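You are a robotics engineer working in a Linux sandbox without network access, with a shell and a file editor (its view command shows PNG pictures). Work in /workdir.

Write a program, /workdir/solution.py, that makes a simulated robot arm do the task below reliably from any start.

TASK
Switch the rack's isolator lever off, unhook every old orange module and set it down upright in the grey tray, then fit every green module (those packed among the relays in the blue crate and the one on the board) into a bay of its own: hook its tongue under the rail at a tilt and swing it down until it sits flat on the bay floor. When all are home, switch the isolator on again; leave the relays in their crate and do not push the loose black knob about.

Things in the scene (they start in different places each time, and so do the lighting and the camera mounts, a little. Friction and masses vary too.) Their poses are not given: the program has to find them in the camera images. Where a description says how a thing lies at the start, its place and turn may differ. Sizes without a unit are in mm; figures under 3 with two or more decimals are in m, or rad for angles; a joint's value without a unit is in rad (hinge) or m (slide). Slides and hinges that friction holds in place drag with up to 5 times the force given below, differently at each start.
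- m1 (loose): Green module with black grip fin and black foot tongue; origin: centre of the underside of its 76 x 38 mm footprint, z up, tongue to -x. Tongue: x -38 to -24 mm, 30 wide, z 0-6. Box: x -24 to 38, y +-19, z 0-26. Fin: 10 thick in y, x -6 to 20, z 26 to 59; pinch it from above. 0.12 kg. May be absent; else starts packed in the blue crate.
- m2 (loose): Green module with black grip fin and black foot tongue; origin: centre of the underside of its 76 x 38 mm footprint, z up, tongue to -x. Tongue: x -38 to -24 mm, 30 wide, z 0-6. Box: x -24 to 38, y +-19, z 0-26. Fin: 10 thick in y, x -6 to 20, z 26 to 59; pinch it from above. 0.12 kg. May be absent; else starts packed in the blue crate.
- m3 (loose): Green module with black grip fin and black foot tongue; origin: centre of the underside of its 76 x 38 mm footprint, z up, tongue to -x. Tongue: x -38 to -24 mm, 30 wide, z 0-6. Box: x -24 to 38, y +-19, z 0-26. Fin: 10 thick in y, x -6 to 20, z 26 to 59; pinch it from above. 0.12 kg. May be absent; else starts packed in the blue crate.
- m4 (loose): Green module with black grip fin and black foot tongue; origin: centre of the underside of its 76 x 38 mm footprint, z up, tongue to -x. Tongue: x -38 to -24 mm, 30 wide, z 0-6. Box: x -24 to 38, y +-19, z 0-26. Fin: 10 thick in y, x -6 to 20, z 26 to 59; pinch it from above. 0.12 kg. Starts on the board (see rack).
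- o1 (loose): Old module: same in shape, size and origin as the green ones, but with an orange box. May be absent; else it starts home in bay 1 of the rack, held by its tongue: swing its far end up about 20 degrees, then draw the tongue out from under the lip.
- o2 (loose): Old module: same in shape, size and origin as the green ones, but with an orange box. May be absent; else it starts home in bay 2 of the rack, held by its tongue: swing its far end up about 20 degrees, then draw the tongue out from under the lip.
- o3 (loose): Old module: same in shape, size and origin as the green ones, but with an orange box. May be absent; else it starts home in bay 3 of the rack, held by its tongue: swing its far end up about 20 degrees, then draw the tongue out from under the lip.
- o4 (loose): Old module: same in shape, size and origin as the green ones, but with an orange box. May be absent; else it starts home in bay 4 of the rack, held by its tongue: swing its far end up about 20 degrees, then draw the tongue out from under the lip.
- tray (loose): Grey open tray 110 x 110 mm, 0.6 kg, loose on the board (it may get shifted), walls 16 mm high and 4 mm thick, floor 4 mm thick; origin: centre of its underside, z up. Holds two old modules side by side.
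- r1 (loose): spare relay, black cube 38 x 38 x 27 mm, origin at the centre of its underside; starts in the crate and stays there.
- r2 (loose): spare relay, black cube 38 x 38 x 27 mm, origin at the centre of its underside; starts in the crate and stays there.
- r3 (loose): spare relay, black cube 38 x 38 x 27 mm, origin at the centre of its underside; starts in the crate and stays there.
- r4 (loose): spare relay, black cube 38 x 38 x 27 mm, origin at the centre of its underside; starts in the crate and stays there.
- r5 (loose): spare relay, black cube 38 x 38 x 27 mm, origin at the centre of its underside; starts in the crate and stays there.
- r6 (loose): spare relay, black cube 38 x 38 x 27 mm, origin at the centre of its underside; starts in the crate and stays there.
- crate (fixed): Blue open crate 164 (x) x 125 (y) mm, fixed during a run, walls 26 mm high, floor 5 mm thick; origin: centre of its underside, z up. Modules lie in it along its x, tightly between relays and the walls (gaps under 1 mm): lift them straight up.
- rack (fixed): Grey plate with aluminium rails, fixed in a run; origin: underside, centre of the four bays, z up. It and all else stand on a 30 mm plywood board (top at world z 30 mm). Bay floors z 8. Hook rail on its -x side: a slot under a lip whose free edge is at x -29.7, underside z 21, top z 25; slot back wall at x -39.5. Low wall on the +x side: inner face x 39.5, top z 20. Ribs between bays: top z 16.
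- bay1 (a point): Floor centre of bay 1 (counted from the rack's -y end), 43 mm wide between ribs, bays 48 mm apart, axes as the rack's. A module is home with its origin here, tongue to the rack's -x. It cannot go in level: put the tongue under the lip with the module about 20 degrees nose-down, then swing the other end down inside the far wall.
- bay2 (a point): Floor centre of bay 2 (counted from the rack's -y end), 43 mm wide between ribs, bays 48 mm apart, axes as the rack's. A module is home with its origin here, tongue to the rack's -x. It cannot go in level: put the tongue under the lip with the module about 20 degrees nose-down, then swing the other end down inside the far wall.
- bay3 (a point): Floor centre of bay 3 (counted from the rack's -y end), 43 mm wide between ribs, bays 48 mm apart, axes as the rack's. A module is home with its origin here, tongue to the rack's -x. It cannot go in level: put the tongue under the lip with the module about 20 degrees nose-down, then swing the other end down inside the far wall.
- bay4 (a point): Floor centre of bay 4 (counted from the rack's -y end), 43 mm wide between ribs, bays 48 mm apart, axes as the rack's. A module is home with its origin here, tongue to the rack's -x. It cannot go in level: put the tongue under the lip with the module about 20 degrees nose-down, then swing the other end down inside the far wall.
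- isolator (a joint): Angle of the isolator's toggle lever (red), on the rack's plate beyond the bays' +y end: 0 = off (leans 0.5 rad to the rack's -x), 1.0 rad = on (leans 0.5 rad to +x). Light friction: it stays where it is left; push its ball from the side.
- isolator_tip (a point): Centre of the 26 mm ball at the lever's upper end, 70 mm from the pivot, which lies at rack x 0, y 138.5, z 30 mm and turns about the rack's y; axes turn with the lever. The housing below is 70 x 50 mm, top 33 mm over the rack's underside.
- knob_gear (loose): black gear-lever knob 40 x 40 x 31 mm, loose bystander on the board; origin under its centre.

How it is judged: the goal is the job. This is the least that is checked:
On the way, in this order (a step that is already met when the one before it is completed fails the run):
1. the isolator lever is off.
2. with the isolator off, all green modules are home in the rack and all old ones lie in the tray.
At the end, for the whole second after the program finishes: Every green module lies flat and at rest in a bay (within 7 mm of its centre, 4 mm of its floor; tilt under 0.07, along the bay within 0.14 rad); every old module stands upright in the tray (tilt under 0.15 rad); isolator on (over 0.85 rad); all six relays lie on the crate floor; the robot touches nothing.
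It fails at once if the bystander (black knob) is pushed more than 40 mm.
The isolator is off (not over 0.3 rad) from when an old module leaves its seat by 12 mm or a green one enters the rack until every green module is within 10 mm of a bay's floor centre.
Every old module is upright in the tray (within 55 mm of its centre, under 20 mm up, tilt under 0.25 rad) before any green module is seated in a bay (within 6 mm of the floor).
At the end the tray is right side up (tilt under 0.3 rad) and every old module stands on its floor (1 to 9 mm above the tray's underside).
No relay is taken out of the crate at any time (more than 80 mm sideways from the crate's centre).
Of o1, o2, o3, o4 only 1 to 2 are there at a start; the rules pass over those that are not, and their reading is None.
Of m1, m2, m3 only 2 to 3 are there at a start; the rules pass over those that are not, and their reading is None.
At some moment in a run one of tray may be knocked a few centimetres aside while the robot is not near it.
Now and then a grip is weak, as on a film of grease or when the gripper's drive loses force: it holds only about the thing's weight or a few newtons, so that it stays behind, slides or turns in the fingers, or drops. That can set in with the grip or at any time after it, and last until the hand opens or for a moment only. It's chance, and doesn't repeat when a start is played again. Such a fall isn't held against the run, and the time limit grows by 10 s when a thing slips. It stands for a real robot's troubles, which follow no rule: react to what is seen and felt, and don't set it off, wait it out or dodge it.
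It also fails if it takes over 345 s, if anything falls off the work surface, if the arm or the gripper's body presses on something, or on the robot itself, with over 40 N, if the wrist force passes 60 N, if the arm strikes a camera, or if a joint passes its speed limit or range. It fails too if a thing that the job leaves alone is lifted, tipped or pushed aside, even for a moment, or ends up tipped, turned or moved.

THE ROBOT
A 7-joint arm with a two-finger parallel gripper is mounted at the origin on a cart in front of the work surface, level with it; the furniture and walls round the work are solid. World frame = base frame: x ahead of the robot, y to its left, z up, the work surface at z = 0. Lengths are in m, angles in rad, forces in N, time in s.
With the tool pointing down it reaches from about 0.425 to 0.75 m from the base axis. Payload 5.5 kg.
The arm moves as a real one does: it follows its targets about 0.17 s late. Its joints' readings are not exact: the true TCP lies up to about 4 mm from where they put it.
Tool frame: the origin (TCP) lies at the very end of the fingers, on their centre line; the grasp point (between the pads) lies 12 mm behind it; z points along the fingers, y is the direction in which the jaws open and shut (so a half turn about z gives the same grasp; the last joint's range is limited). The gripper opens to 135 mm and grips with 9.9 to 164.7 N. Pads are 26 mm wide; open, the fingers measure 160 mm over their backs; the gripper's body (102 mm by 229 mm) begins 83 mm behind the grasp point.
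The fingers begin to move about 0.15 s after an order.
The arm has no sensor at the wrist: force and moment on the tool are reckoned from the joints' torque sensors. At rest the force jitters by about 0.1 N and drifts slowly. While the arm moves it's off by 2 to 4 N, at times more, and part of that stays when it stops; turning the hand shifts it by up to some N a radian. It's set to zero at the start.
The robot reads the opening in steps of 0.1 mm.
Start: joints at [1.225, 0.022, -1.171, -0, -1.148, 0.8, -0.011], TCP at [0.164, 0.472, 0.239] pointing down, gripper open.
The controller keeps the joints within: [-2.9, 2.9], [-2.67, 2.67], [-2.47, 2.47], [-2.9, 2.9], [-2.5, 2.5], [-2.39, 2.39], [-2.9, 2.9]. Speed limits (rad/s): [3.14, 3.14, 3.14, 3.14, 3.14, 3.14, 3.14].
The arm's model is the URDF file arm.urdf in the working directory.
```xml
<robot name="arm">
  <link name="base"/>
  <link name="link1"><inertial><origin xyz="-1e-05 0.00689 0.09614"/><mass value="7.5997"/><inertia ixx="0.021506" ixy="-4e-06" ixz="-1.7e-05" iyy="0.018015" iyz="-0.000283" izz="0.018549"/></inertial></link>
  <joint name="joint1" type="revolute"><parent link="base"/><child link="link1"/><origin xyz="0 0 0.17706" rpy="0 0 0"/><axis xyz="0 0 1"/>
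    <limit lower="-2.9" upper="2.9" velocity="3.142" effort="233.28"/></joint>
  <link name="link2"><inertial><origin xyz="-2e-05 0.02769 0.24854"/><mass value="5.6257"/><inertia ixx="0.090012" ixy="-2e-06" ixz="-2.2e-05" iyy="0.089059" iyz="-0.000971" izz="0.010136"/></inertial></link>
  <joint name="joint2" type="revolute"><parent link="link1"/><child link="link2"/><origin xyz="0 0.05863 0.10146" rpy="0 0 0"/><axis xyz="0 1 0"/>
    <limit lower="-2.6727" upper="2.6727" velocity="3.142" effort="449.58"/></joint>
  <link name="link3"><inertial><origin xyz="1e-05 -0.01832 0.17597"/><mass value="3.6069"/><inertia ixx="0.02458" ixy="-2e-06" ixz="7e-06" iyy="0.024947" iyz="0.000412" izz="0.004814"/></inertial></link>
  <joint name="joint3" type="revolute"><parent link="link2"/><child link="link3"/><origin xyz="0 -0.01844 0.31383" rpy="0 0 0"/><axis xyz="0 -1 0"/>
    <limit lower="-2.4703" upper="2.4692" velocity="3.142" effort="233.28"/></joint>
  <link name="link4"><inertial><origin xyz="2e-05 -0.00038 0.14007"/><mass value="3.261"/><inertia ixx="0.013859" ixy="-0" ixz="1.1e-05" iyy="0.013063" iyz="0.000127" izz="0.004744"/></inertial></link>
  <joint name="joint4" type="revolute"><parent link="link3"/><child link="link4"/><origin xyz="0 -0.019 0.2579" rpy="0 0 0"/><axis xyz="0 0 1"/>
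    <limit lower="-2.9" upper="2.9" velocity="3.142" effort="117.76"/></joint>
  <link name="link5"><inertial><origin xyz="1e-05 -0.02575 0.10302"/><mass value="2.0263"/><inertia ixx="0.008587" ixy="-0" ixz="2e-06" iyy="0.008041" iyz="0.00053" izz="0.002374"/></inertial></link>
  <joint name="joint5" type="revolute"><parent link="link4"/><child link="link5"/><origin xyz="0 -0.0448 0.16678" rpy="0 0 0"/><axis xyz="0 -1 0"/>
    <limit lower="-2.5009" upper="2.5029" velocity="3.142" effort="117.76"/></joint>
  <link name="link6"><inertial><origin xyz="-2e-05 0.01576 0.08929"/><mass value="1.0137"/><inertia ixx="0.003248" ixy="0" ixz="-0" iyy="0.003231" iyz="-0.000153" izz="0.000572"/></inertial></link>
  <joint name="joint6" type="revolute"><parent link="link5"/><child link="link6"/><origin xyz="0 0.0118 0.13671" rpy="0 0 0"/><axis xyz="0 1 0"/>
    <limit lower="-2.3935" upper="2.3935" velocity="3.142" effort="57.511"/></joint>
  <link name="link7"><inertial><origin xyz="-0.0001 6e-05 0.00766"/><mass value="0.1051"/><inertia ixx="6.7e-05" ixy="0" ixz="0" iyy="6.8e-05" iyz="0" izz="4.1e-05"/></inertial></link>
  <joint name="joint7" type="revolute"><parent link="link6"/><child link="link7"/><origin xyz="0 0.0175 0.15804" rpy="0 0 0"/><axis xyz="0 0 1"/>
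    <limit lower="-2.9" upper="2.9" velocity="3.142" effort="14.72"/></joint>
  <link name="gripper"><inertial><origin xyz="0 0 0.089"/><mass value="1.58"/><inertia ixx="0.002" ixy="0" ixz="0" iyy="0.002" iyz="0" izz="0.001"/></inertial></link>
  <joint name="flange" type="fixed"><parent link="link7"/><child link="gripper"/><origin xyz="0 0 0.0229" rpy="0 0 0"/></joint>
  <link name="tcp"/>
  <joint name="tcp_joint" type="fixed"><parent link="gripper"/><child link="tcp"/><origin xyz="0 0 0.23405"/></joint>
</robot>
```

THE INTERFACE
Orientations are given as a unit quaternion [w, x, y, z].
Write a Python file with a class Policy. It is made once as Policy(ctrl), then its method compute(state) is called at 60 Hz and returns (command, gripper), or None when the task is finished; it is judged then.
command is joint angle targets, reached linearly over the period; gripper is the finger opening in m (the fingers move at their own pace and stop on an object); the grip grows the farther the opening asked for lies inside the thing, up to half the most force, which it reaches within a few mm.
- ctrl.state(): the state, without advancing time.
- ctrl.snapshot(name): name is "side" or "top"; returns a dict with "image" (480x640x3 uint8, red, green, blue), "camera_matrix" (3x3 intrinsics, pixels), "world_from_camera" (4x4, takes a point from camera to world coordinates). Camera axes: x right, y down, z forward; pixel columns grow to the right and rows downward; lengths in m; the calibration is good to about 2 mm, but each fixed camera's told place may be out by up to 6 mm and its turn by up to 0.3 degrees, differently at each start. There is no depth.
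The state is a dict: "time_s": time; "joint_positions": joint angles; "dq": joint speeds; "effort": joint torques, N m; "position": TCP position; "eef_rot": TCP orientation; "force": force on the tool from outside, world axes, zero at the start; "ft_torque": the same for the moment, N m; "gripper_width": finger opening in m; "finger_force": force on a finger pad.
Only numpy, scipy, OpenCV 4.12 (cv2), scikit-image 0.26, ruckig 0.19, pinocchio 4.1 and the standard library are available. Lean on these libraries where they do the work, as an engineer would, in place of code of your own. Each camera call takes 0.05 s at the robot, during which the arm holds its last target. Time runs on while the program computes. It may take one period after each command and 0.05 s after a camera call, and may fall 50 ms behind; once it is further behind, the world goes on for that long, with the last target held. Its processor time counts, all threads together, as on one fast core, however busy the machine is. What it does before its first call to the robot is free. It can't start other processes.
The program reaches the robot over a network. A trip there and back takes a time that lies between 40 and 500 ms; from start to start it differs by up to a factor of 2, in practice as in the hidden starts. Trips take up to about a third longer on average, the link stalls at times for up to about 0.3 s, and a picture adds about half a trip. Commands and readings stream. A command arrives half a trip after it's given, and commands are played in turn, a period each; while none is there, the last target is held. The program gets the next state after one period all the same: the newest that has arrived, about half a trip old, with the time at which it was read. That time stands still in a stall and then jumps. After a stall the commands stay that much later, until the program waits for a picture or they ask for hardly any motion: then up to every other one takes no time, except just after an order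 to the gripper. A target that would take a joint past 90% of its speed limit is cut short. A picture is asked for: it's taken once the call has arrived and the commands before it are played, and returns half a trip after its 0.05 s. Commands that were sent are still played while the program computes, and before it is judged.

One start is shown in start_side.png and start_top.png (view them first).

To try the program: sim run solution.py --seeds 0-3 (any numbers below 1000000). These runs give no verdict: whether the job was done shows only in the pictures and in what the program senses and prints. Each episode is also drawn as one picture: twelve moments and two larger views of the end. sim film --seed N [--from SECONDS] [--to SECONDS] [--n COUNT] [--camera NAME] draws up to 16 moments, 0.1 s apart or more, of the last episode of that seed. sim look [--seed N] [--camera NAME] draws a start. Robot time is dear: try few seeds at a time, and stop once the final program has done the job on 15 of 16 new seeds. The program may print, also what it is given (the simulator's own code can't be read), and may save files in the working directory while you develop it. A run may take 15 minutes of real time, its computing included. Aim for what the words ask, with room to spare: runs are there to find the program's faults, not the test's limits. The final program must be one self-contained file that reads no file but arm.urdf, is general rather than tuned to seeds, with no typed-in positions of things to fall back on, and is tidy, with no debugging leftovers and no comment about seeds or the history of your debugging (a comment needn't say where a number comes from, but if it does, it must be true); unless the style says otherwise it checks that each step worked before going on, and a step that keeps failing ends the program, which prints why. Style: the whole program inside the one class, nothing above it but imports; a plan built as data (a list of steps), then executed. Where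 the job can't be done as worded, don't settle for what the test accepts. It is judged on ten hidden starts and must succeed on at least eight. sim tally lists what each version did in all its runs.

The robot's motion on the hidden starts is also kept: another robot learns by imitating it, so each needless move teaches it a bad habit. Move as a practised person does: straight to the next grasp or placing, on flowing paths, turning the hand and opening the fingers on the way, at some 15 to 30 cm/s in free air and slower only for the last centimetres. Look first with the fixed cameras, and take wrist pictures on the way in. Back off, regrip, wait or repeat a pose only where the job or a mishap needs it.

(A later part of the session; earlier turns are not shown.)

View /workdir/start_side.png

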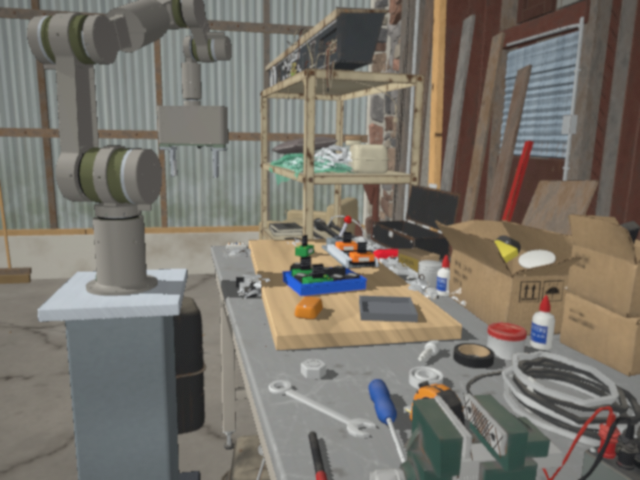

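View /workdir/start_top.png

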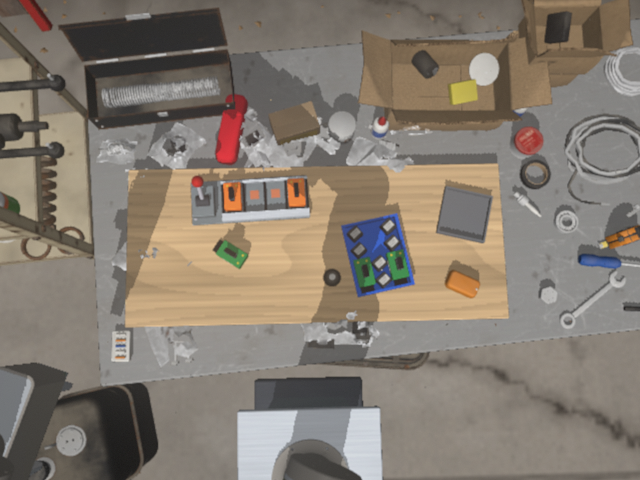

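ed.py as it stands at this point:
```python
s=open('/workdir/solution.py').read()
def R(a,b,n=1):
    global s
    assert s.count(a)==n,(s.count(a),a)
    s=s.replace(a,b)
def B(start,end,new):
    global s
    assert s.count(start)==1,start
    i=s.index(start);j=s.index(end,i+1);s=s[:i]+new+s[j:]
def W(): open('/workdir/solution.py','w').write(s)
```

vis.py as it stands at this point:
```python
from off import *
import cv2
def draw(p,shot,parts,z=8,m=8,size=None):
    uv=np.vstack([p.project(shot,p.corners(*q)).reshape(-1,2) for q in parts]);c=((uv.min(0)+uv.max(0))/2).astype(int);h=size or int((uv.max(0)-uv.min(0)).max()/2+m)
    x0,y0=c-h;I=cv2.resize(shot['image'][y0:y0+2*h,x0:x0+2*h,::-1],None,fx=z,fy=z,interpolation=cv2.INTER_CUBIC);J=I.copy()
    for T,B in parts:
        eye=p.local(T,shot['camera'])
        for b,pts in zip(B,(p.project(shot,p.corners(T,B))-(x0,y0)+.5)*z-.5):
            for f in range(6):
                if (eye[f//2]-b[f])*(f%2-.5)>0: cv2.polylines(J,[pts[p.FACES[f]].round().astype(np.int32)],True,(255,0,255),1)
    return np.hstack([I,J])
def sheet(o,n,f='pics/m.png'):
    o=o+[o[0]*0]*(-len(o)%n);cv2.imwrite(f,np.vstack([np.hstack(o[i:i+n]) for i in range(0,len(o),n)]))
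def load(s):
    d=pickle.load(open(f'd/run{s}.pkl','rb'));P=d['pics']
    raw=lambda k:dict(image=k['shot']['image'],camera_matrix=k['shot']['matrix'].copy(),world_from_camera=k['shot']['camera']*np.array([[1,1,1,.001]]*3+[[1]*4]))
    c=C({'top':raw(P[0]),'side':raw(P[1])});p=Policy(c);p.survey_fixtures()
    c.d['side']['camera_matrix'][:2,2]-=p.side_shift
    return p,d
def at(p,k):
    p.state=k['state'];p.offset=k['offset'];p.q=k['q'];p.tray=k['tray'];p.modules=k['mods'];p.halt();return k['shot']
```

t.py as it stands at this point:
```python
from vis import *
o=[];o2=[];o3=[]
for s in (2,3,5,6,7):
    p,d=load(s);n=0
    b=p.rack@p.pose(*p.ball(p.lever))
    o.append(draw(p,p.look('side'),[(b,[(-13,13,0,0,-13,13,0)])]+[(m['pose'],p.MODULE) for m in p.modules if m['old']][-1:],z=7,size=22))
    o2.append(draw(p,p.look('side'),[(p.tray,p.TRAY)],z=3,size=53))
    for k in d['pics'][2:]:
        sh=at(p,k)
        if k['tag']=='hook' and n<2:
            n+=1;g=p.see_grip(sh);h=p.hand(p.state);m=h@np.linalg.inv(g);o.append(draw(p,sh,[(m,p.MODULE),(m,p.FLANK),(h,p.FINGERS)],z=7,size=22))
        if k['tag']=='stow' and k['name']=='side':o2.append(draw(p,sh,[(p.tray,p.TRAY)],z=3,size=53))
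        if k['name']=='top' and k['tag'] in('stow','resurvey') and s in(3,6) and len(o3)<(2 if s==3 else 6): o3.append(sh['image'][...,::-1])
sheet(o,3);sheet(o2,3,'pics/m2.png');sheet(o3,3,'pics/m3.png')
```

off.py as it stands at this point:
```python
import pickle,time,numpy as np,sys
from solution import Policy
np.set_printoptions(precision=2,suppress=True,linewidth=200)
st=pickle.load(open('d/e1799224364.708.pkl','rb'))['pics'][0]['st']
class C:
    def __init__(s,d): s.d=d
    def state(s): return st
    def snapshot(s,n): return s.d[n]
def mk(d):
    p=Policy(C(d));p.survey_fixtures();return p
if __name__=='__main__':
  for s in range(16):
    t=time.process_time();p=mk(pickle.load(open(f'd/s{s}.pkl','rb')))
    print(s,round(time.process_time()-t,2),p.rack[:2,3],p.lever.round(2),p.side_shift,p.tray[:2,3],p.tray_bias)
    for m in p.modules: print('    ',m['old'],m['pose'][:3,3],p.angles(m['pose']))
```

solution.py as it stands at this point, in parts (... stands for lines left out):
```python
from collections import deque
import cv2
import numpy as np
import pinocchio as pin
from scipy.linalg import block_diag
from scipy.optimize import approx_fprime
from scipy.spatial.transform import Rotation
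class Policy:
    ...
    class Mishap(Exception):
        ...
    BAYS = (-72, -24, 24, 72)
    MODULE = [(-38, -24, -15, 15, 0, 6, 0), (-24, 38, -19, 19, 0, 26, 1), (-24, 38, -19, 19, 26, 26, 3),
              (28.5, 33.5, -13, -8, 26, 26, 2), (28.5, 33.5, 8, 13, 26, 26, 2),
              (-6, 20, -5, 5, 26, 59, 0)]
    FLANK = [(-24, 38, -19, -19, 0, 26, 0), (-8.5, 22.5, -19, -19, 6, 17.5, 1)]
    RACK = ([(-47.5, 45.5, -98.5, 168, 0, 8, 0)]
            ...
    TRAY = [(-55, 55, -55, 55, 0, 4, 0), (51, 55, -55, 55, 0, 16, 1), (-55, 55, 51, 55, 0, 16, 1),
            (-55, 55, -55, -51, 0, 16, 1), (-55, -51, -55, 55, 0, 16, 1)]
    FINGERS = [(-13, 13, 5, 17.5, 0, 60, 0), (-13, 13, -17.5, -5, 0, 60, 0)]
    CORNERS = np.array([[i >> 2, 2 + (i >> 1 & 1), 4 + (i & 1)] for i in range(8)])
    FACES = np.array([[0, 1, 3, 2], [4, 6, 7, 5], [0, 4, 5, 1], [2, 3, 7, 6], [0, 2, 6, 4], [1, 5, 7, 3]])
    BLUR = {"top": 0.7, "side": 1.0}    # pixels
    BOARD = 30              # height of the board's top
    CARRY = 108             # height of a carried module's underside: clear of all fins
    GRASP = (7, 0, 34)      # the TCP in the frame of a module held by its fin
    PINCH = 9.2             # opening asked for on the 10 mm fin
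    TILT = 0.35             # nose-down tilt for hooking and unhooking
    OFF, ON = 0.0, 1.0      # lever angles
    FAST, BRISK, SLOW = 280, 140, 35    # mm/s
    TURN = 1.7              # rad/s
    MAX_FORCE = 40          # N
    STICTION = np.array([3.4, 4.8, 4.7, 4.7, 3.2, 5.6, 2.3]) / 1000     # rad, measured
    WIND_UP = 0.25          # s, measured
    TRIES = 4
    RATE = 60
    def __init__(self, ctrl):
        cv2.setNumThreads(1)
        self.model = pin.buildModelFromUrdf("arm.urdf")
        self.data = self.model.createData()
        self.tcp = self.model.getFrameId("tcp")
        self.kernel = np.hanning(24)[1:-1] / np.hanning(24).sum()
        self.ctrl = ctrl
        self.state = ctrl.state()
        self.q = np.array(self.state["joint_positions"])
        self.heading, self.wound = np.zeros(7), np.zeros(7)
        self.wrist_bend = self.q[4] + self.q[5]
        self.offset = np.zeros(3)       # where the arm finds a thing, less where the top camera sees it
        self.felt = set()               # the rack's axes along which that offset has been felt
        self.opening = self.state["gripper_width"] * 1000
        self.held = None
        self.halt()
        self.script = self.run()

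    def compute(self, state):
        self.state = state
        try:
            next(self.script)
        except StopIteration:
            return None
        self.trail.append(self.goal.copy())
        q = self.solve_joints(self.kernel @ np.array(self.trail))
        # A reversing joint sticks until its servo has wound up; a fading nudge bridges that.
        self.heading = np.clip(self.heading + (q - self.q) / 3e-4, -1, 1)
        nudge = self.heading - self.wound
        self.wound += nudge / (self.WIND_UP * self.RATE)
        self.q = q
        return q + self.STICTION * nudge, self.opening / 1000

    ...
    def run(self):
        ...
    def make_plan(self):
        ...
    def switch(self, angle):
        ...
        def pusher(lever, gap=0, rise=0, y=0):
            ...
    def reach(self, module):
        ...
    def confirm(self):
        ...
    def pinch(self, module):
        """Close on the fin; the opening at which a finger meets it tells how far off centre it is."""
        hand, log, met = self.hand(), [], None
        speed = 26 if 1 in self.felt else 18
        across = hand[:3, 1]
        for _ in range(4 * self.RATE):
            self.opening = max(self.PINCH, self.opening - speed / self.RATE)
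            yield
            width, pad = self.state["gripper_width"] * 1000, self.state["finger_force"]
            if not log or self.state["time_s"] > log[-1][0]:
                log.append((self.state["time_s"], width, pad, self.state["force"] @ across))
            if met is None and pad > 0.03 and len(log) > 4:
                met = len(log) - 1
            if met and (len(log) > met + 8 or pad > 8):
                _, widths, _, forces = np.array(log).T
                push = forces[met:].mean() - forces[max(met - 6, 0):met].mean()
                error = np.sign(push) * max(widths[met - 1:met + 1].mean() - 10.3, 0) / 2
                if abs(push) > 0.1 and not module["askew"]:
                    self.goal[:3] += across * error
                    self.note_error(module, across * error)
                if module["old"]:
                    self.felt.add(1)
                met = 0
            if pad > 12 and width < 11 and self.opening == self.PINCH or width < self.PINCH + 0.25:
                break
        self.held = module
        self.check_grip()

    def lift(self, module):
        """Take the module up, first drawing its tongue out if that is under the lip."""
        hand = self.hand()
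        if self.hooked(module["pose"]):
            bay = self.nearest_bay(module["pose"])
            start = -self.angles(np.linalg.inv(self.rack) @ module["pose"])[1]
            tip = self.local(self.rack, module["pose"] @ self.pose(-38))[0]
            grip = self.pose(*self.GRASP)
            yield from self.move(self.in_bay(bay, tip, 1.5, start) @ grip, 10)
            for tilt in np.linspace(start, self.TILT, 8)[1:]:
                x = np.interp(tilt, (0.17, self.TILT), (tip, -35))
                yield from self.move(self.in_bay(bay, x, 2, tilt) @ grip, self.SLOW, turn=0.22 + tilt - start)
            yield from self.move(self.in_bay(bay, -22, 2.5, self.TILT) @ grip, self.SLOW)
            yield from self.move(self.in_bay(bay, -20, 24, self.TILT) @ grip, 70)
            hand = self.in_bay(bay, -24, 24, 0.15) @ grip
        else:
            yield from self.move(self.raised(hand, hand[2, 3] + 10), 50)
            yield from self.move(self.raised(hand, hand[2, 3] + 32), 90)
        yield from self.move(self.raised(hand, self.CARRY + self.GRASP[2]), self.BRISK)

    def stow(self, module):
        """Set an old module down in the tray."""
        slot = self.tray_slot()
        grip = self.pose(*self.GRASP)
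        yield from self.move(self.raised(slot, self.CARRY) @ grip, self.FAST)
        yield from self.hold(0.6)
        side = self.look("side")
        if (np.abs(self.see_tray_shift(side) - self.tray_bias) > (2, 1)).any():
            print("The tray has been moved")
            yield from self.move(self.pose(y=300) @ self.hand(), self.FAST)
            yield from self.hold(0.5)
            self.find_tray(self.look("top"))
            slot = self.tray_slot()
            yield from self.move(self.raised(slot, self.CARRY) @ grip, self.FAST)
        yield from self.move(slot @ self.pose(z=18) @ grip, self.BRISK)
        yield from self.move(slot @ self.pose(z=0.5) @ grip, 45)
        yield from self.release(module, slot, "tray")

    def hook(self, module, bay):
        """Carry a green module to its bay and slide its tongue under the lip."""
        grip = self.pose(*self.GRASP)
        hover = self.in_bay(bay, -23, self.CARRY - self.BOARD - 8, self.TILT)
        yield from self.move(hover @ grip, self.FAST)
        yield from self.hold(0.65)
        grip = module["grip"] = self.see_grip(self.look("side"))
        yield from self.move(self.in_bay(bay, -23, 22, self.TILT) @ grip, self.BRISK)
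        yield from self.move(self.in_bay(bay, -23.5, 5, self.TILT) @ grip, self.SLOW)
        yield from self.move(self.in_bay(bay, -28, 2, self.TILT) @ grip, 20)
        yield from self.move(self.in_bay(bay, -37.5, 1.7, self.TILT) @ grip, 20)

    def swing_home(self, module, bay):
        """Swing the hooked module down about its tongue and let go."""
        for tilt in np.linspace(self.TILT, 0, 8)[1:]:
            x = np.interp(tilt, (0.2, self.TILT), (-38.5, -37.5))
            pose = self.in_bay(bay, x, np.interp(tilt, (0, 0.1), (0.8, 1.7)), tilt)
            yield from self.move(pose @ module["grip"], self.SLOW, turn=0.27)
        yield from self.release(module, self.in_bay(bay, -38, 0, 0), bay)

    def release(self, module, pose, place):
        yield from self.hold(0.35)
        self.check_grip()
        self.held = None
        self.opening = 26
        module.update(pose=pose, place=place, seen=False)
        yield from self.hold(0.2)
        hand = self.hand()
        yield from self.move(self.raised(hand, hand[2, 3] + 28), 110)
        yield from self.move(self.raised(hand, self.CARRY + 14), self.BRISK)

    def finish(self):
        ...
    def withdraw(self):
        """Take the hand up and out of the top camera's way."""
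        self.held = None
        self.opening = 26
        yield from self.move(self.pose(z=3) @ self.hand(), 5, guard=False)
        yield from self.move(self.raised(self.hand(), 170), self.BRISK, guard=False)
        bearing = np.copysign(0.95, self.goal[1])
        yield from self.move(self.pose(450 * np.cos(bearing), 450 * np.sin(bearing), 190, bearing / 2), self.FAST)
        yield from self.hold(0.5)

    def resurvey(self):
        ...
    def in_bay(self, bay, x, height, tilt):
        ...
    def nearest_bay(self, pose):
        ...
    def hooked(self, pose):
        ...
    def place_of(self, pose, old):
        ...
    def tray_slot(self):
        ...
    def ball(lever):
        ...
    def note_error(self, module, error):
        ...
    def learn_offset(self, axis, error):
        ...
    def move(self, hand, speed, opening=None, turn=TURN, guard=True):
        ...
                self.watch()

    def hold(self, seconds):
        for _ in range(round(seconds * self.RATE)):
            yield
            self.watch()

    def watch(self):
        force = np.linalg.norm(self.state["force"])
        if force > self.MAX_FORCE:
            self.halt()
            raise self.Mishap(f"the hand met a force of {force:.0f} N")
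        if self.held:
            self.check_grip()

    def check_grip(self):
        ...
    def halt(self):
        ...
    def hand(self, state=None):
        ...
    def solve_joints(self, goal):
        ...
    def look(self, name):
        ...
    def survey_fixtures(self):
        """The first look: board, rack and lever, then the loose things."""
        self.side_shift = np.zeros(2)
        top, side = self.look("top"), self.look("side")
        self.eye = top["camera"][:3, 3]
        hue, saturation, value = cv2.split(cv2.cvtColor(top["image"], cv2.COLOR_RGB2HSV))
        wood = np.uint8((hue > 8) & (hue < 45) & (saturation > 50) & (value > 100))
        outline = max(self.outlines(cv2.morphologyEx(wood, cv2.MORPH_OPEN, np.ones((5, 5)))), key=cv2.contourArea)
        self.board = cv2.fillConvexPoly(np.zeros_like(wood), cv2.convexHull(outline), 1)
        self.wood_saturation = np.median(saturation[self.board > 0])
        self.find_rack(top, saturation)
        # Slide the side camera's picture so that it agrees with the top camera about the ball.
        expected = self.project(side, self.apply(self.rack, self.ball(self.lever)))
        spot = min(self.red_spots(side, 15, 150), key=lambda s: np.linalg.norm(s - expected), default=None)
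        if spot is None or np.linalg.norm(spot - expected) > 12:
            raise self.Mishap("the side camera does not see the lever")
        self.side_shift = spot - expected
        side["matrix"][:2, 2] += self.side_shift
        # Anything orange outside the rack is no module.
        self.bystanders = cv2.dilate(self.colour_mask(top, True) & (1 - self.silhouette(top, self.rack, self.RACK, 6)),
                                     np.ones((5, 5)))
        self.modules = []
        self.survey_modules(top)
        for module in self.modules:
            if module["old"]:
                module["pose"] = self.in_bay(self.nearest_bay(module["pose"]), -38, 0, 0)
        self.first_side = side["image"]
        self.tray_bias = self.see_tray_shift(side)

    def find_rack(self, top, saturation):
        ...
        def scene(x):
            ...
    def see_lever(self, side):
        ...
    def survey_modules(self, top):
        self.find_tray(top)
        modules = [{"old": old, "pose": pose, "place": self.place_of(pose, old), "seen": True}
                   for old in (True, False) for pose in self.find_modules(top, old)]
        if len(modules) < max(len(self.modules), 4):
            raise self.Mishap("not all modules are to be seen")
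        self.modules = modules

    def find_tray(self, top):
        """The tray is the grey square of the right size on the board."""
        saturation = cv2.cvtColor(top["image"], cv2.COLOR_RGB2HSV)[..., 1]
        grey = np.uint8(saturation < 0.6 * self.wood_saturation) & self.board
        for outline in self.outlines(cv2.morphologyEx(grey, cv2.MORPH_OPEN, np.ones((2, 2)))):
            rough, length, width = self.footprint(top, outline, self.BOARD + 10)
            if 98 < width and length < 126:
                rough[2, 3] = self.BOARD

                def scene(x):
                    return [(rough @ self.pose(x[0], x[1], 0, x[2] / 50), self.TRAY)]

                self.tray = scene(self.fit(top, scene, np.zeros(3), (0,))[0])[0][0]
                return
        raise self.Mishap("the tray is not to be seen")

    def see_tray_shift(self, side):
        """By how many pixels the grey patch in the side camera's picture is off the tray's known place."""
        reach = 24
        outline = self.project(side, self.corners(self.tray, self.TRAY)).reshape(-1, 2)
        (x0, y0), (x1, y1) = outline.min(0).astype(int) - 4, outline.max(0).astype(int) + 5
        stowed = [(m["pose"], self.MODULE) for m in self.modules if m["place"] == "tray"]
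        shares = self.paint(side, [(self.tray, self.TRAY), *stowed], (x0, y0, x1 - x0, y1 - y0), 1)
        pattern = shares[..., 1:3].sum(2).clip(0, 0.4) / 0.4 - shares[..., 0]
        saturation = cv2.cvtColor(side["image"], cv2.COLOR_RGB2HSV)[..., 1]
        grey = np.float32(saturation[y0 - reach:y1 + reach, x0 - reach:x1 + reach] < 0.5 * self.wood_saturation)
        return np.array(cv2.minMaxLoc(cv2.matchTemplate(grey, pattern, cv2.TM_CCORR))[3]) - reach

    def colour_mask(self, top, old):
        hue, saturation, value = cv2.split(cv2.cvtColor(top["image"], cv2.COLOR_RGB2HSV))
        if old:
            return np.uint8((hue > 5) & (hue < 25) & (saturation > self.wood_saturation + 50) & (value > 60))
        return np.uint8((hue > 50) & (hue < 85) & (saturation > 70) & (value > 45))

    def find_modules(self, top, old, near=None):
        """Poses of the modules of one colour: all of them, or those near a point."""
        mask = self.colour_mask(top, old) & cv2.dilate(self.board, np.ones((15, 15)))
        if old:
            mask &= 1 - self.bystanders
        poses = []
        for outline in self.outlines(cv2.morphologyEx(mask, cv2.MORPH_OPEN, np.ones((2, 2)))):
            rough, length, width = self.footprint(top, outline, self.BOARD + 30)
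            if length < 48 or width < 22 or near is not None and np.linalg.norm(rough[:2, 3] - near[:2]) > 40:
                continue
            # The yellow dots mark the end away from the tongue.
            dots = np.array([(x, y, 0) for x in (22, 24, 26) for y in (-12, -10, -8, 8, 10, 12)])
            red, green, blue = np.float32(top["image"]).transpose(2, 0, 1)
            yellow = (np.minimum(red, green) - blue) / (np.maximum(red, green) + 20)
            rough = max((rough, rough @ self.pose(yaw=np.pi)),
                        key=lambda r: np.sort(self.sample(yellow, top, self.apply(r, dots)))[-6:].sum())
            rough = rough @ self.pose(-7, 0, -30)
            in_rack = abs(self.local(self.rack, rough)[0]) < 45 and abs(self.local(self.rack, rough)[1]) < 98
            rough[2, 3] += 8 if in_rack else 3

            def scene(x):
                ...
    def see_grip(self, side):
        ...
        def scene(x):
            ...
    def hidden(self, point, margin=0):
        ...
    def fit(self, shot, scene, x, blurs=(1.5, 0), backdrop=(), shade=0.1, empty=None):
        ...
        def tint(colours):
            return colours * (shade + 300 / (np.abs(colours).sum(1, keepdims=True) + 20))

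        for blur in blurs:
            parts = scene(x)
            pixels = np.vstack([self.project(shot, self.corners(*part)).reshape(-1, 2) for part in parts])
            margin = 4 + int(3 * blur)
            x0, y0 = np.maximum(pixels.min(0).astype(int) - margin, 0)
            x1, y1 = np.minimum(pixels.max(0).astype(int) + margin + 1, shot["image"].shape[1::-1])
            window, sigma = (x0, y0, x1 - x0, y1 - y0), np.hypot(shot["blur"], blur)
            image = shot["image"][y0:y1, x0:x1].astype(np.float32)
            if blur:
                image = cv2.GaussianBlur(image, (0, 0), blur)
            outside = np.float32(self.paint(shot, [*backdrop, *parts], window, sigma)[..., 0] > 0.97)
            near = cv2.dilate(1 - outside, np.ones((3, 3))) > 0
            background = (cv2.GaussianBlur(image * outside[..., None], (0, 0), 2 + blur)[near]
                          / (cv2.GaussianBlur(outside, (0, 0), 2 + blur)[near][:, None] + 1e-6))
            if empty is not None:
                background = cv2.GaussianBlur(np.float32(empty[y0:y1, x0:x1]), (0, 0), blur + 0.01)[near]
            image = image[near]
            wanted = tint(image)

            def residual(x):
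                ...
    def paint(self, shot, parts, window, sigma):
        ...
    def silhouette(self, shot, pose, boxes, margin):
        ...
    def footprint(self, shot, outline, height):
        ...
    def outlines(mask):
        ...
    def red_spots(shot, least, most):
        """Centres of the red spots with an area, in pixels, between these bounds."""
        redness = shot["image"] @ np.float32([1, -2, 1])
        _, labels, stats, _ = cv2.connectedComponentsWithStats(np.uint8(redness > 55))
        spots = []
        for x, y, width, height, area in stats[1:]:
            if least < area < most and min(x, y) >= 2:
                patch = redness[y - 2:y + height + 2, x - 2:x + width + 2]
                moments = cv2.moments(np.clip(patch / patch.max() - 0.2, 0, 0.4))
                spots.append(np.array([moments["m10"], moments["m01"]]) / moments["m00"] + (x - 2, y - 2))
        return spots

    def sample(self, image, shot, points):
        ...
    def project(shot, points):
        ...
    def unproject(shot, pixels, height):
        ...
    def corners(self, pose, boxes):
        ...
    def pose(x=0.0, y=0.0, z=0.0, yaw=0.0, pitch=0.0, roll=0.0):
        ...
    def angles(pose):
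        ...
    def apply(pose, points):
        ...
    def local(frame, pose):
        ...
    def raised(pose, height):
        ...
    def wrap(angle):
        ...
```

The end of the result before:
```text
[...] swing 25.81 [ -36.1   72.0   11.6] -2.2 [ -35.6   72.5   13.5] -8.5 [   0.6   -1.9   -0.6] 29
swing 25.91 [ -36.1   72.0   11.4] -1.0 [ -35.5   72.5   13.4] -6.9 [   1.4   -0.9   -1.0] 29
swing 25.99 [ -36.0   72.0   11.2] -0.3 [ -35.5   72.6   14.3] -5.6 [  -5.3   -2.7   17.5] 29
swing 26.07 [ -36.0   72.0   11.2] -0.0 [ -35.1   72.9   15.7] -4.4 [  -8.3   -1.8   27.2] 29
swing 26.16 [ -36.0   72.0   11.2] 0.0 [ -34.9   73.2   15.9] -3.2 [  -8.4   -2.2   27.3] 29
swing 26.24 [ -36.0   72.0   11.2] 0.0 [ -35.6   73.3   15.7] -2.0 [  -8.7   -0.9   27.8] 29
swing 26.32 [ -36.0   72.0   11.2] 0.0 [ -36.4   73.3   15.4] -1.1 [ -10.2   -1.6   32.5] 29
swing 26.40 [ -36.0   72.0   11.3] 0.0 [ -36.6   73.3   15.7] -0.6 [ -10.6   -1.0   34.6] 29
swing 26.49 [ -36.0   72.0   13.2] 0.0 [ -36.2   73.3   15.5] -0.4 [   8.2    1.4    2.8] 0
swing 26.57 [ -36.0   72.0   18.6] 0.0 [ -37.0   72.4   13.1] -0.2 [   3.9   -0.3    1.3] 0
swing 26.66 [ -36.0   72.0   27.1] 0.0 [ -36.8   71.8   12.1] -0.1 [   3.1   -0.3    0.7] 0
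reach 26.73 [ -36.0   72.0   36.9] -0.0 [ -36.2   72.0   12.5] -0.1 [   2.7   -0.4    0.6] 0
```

```bash
cd /workdir; python - <<'E'
from ed import *
B("    def stow(","    def release(",'''    def stow(self, module):
        """Set an old module down in the tray, which may have been knocked aside on the way there."""
        yield from self.move(self.raised(self.tray_slot(), self.CARRY) @ module["grip"], self.FAST)
        yield from self.hold(0.6)
        side = self.look("side")
        self.follow_tray(side)
        slot, grip = self.tray_slot(), module["grip"]
        yield from self.move(slot @ self.pose(z=40) @ grip, self.BRISK)
        yield from self.move(slot @ self.pose(z=14) @ grip, 100)
        yield from self.move(slot @ self.pose(z=1.5) @ grip, self.SLOW)
        yield from self.release(module, slot, "tray")

    def hook(self, module, bay):
        """Carry a green module to its bay and slide its tongue under the lip until it meets the back wall."""
        yield from self.move(self.in_bay(bay, -23, self.CARRY - self.BOARD - 8, self.TILT) @ module["grip"], self.FAST)
        yield from self.hold(0.65)
        grip = module["grip"] = self.see_grip(self.look("side"))
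        yield from self.move(self.in_bay(bay, -23, 22, self.TILT) @ grip, self.BRISK)
        yield from self.move(self.in_bay(bay, -23.5, 5, self.TILT) @ grip, self.SLOW)
        yield from self.move(self.in_bay(bay, -28, 2, self.TILT) @ grip, 25)
        free = None
        for depth in (0.8, 2.6, 4.4):
            yield from self.move(self.in_bay(bay, self.back_wall - depth, 1.8, self.TILT) @ grip, 20)
            free = np.mean(self.forces, 0) if free is None else free
            for _ in self.settle():
                yield
                if (self.state["force"] - free) @ self.rack[:3, 0] > 5:
                    tip = self.local(self.rack, self.hand(self.state) @ np.linalg.inv(grip) @ self.pose(-38))[0]
                    if tip > self.back_wall + 5:
                        raise self.Mishap("the tongue caught before it was under the lip")
                    module["tip"] = tip
                    self.back_wall = np.clip(tip, -41.5, -35.5)
                    return
        print("The back wall was not felt: the module may be sliding in the fingers")
        module["tip"] = self.back_wall - 2

    def swing_home(self, module, bay):
        """Swing the hooked module down about its tongue, keeping that against the back wall, and let go."""
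        for tilt in np.linspace(self.TILT, 0, 8):
            x = module["tip"] - np.interp(tilt, (0, 0.08, 0.2, self.TILT), (0.8, 1.8, 1.8, 0))
            pose = self.in_bay(bay, x, np.interp(tilt, (0, 0.1), (1.2, 1.8)), tilt)
            yield from self.move(pose @ module["grip"], self.SLOW, turn=0.3)
        yield from self.release(module, self.in_bay(bay, -38, 0, 0), bay)

''')
R("        self.held = module\n","        self.held = module\n        module[\"grip\"] = self.pose(*self.GRASP)\n")
R("            grip = self.pose(*self.GRASP)\n            yield from self.move(self.in_bay(bay, tip","            grip = module[\"grip\"]\n            yield from self.move(self.in_bay(bay, tip")
R("        self.held = None\n        self.halt()","        self.held = None\n        self.back_wall = -38.5          # rack x of a tilted module's tongue where it last met the slot's end\n        self.forces = deque(maxlen=12)\n        self.halt()")
R("        self.state = state\n        try:","        self.state = state\n        self.forces.append(state[\"force\"])\n        try:")
R("    def watch(self):",'''    def settle(self):
        """Wait until the arm is reported to have arrived."""
        yield from self.hold(0.4)
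        for _ in self.hold(1.2):
            yield
            if np.linalg.norm(self.local(self.hand(), self.hand(self.state))) < 0.4:
                break

    def watch(self):''')
B("    def find_tray(","    def colour_mask",'''    def find_tray(self, top):
        guess = self.tray if self.tray is not None else self.pose(*self.unproject(top, self.board_centre, self.BOARD))
        tray = self.match_tray(top, guess, (220, 90) if self.tray is None else (45, 45), self.board)
        if tray is None:
            raise self.Mishap("the tray is not to be seen")
        self.move_tray(tray)

    def follow_tray(self, side):
        """Take over the side camera's place for the tray if that shows it to have moved."""
        tray = self.match_tray(side, self.pose(*self.tray_bias) @ self.tray, (40, 16))
        if tray is not None:
            tray = self.pose(*-self.tray_bias) @ tray
            if np.linalg.norm(self.local(self.tray, tray)) > 8:
                print("The tray has been knocked aside")
                self.move_tray(tray)

    def move_tray(self, tray):
        for module in self.modules:
            if module["place"] == "tray":
                module["pose"] = tray @ np.linalg.inv(self.tray) @ module["pose"]
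        self.tray = tray

    def match_tray(self, shot, tray, reach, region=1):
        """Pose of the tray-shaped grey patch within so many pixels of a guess, or None."""
        red, _, blue = np.float32(shot["image"]).transpose(2, 0, 1)
        warmth = (red - blue) / (red + blue + 1)
        grey = np.clip((0.15 - np.abs(warmth)) / 0.1, 0, 1) * np.clip((240 - red) / 30, 0, 1) * region
        pad = max(reach) + 80
        grey = np.pad(np.float32(grey) - 0.5, pad, constant_values=-0.5)
        loads = [np.linalg.inv(self.tray) @ m["pose"] for m in self.modules if m["old"] and m["place"]]
        for turns, (dx, dy) in ((np.arange(-5, 6) * 0.15, reach), (np.arange(-3, 4) * 0.035, (4, 4))):
            centre = self.project(shot, tray[:3, 3])
            outline = self.project(shot, self.corners(tray, [(-80, 80, -80, 80, 0, 16, 0)])[0])
            (x0, y0), (x1, y1) = outline.min(0).astype(int) - 4, outline.max(0).astype(int) + 5
            scope = grey[pad + y0 - dy:pad + y1 + dy, pad + x0 - dx:pad + x1 + dx]
            matches = []
            for turned in (tray @ self.pose(yaw=turn) for turn in turns):
                parts = [(turned, self.TRAY)] + [(turned @ load, self.MODULE) for load in loads]
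                shares = self.paint(shot, parts, (x0, y0, x1 - x0, y1 - y0), 0.7)
                rim = cv2.dilate(1 - shares[..., 0], np.ones((7, 7))) * shares[..., 0]
                pattern = np.clip(shares[..., 1:3].sum(2) / 0.42, 0, 1) * (1 - shares[..., 0]) - rim
                scores = cv2.matchTemplate(scope, pattern, cv2.TM_CCORR) * 2 / np.abs(pattern).sum()
                matches.append((scores.max(), scores, turned))
            score, scores, turned = max(matches, key=lambda match: match[0])
            peak = np.array(cv2.minMaxLoc(cv2.resize(scores, None, fx=5, fy=5, interpolation=cv2.INTER_CUBIC))[3])
            position = self.unproject(shot, centre + (peak - 2) / 5 - (dx, dy), self.BOARD)
            tray = self.pose(*position, self.angles(turned)[0])
        return tray if score > 0.35 else None

''')
R('''        self.board = cv2.fillConvexPoly''','''        self.board_centre = np.array(cv2.minAreaRect(outline)[0])
        self.board = cv2.fillConvexPoly''')
R("        self.modules = []\n        self.survey_modules(top)","        self.modules, self.tray = [], None\n        self.survey_modules(top)")
R("        self.tray_bias = self.see_tray_shift(side)\n",'''        tray = self.match_tray(side, self.tray, (8, 8))
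        self.tray_bias = np.zeros(3) if tray is None else tray[:3, 3] - self.tray[:3, 3]
''')
R('''                background = cv2.GaussianBlur(np.float32(empty[y0:y1, x0:x1]), (0, 0), blur + 0.01)[near]
            image = image[near]
''','''                background = cv2.GaussianBlur(np.float32(empty[y0:y1, x0:x1]), (0, 0), blur + 0.01)
                red = np.maximum(image @ self.REDNESS, background @ self.REDNESS) > 12 + 10 / (1 + blur)
                near &= cv2.dilate(np.uint8(red), np.ones((3, 3))) == 0
            image, background = image[near], background[near]
''')
R('''2 + blur)[near]
                          / (cv2.GaussianBlur(outside, (0, 0), 2 + blur)[near][:, None] + 1e-6))''','''2 + blur)
                          / (cv2.GaussianBlur(outside, (0, 0), 2 + blur)[..., None] + 1e-6))''')
R('@ np.float32([1, -2, 1])','@ Policy.REDNESS')
R('    BLUR = {','    REDNESS = np.float32([1, -2, 1])\n    BLUR = {')
R("450 * np.cos(bearing), 450 * np.sin(bearing), 190, bearing / 2)","450 * np.cos(bearing), 450 * np.sin(bearing), 190, bearing * 0.8)")
R("np.copysign(0.95,","np.copysign(1.1,")
W()
E
cat > t.py <<'E'
from vis import *
for s in range(16):
    t=time.process_time();p=mk(pickle.load(open(f'd/s{s}.pkl','rb')));print(s,round(time.process_time()-t,2),p.tray[:2,3],p.angles(p.tray)[0].round(2),p.tray_bias)
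for s in range(8):
    p,d=load(s);print('seed',s,p.tray[:2,3],p.angles(p.tray)[0].round(2))
    for k in d['pics'][2:]:
        sh=at(p,k);sh.setdefault('blur',1.0)
        if k['tag']=='hook': g=p.see_grip(sh);print('   grip',g[:3,3]-p.GRASP,p.angles(g)[1].round(3))
        if k['tag']=='stow':
            t=time.process_time()
            T=p.match_tray(sh,p.pose(*p.tray_bias)@p.tray,(40,16)) if k['name']=='side' else p.match_tray(sh,p.tray,(45,45),p.board)
            print('   ',k['name'],k['state']['time_s'],None if T is None else (T[:2,3]-p.tray_bias[:2]*(k['name']=='side'),p.angles(T)[0].round(2)),'known',p.tray[:2,3],p.angles(p.tray)[0].round(2),round(time.process_time()-t,3))
E
OMP_NUM_THREADS=1 python t.py
```

```text
0 0.35 [ 548.37 -278.07] -0.22 [-2.59 -6.73  0.  ]
1 0.28 [ 506.85 -326.28] 0.48 [ 1.76 -9.13  0.  ]
2 0.28 [ 602.81 -364.99] 0.48 [-2.06 -4.37  0.  ]
3 0.3 [ 429.36 -358.92] 0.26 [-0.66  4.75  0.  ]
4 0.34 [ 584.95 -355.49] -0.52 [  2.44 -11.     0.  ]
5 0.3 [ 591.21 -357.15] -0.08 [-0.12 -6.33  0.  ]
6 0.35 [ 498.37 -344.11] -0.45 [-2.99  3.03  0.  ]
7 0.36 [ 585.53 -354.97] -0.49 [-5.53 -5.83  0.  ]
8 0.32 [ 589.36 -378.14] -0.26 [1.92 0.66 0.  ]
9 0.31 [ 544.35 -342.21] -0.26 [ -5.66 -11.99   0.  ]
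10 0.31 [ 585.53 -377.9 ] -0.15 [ 0.36 -4.63  0.  ]
11 0.3 [ 586.08 -307.04] 0.38 [ 2.55 -0.39  0.  ]
12 0.39 [ 517.24 -358.87] 0.75 [-0.07 -4.78  0.  ]
13 0.27 [ 512.59 -316.  ] -0.45 [-4.1  -5.74  0.  ]
14 0.39 [ 448.34 -336.13] -0.56 [ -3.32 -11.39   0.  ]
15 0.39 [ 520.17 -375.04] 0.12 [-2.4  -4.12  0.  ]
seed 0 [ 548.37 -278.07] -0.22
    side 13.9667 (array([ 547.  , -281.71]), np.float64(2.91)) known [ 548.3  -277.63] 2.91 0.021
   grip [-0.34  0.    1.72] 0.0
   grip [ 2.6  0.  -1.5] 0.0
   grip [ 0.97 -0.   -4.15] 0.0
   grip [ 0.3   0.   -1.95] -0.0
seed 1 [ 506.85 -326.28] 0.48
    side 12.9917 (array([ 506.4 , -325.33]), np.float64(2.06)) known [ 507.19 -325.53] 2.06 0.028
    top 14.8 (array([ 507.19, -325.53]), np.float64(2.06)) known [ 507.19 -325.53] 2.06 0.039
   grip [-1.16  0.   -1.03] 0.0
   grip [ 3.62  0.   -2.79] 0.08
   grip [ 1.61 -0.   -2.32] 0.0
seed 2 [ 602.81 -364.99] 0.48
    side 13.825 (array([ 602.65, -365.05]), np.float64(2.04)) known [ 602.65 -365.05] 2.04 0.029
   grip [1.16 0.   0.93] 0.0
   grip [ 0.93  0.   -7.14] -0.0
   grip [-0.36  0.   -1.58] 0.0
   grip [ 0.73  0.   -7.98] -0.0
seed 3 [ 429.36 -358.92] 0.26
    side 14.5 (array([ 428.27, -361.96]), np.float64(1.84)) known [ 429.35 -358.61] 1.84 0.027
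   grip [-0.13 -0.    2.06] -0.0
   grip [ 3.17  0.   -2.76] 0.0
   grip [3.18 0.   0.35] 0.0
   grip [ 2.57  0.   -0.11] 0.061
   grip [1.91 0.   0.26] -0.0
   grip [ 4.04  0.   -2.88] 0.0
   grip [ 2.58 -0.    0.76] 0.0
   grip [ 2.31 -0.   -2.13] 0.0
seed 4 [ 584.95 -355.49] -0.52
    side 14.1167 (array([ 582.78, -359.18]), np.float64(2.64)) known [ 584.78 -354.85] 2.6 0.023
    side 24.5083 (array([ 584.72, -354.98]), np.float64(2.64)) known [ 584.72 -354.98] 2.61 0.027
   grip [-0.28 -0.    1.97] 0.0
   grip [-0.86  0.   -2.76] -0.0
   grip [-3.1   0.   -4.18] 0.0
seed 5 [ 591.21 -357.15] -0.08
    side 13.9083 (array([ 591.41, -356.89]), np.float64(1.44)) known [ 591.41 -356.89] 1.47 0.023
   grip [2.58 0.   2.44] 0.0
   grip [ 0.56 -0.   -0.06] 0.0
   grip [-2.31 -0.   11.66] -0.114
   grip [ 0.59  0.   -1.33] -0.0
   grip [ 0.52 -0.   -1.04] 0.0
seed 6 [ 498.37 -344.11] -0.45
    side 13.7833 (array([ 497.67, -305.91]), np.float64(2.7)) known [ 498.   -343.92] 2.7 0.023
    top 15.75 (array([ 498.86, -301.7 ]), np.float64(2.7)) known [ 498.   -343.92] 2.7 0.037
    side 28.0417 (array([ 496.73, -306.78]), np.float64(1.13)) known [ 498.76 -300.61] 1.13 0.021
    top 29.8833 (array([ 499.23, -301.08]), np.float64(1.13)) known [ 498.76 -300.61] 1.13 0.039
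    side 38.425 (array([ 498.92, -301.95]), np.float64(2.7)) known [ 498.82 -300.61] 2.7 0.027
   grip [ 1.7  -0.    0.28] 0.0
   grip [ 2.79  0.   -5.08] 0.0
   grip [ 3.58  0.   -2.32] 0.0
   grip [ 2.67  0.   -2.29] 0.0
seed 7 [ 585.53 -354.97] -0.49
    side 14.3167 (array([ 530.86, -337.61]), np.float64(2.65)) known [ 585.63 -354.69] 2.65 0.024
    top 16.15 (array([ 530.36, -338.27]), np.float64(2.65)) known [ 585.63 -354.69] 2.65 0.04
    side 27.1083 (array([ 531.38, -335.11]), np.float64(2.68)) known [ 530.22 -337.62] 2.65 0.027
    top 28.9917 (array([ 530.68, -338.1 ]), np.float64(2.65)) known [ 530.22 -337.62] 2.65 0.049
   grip [2.46 0.   1.34] 0.0
   grip [ 0.29  0.   10.58] -0.082
   grip [2.09 0.   0.67] 0.063
   grip [2.87 0.   1.12] 0.0
   grip [ 2.44  0.   -1.82] 0.0
   grip [3.21 0.   1.84] 0.0
```

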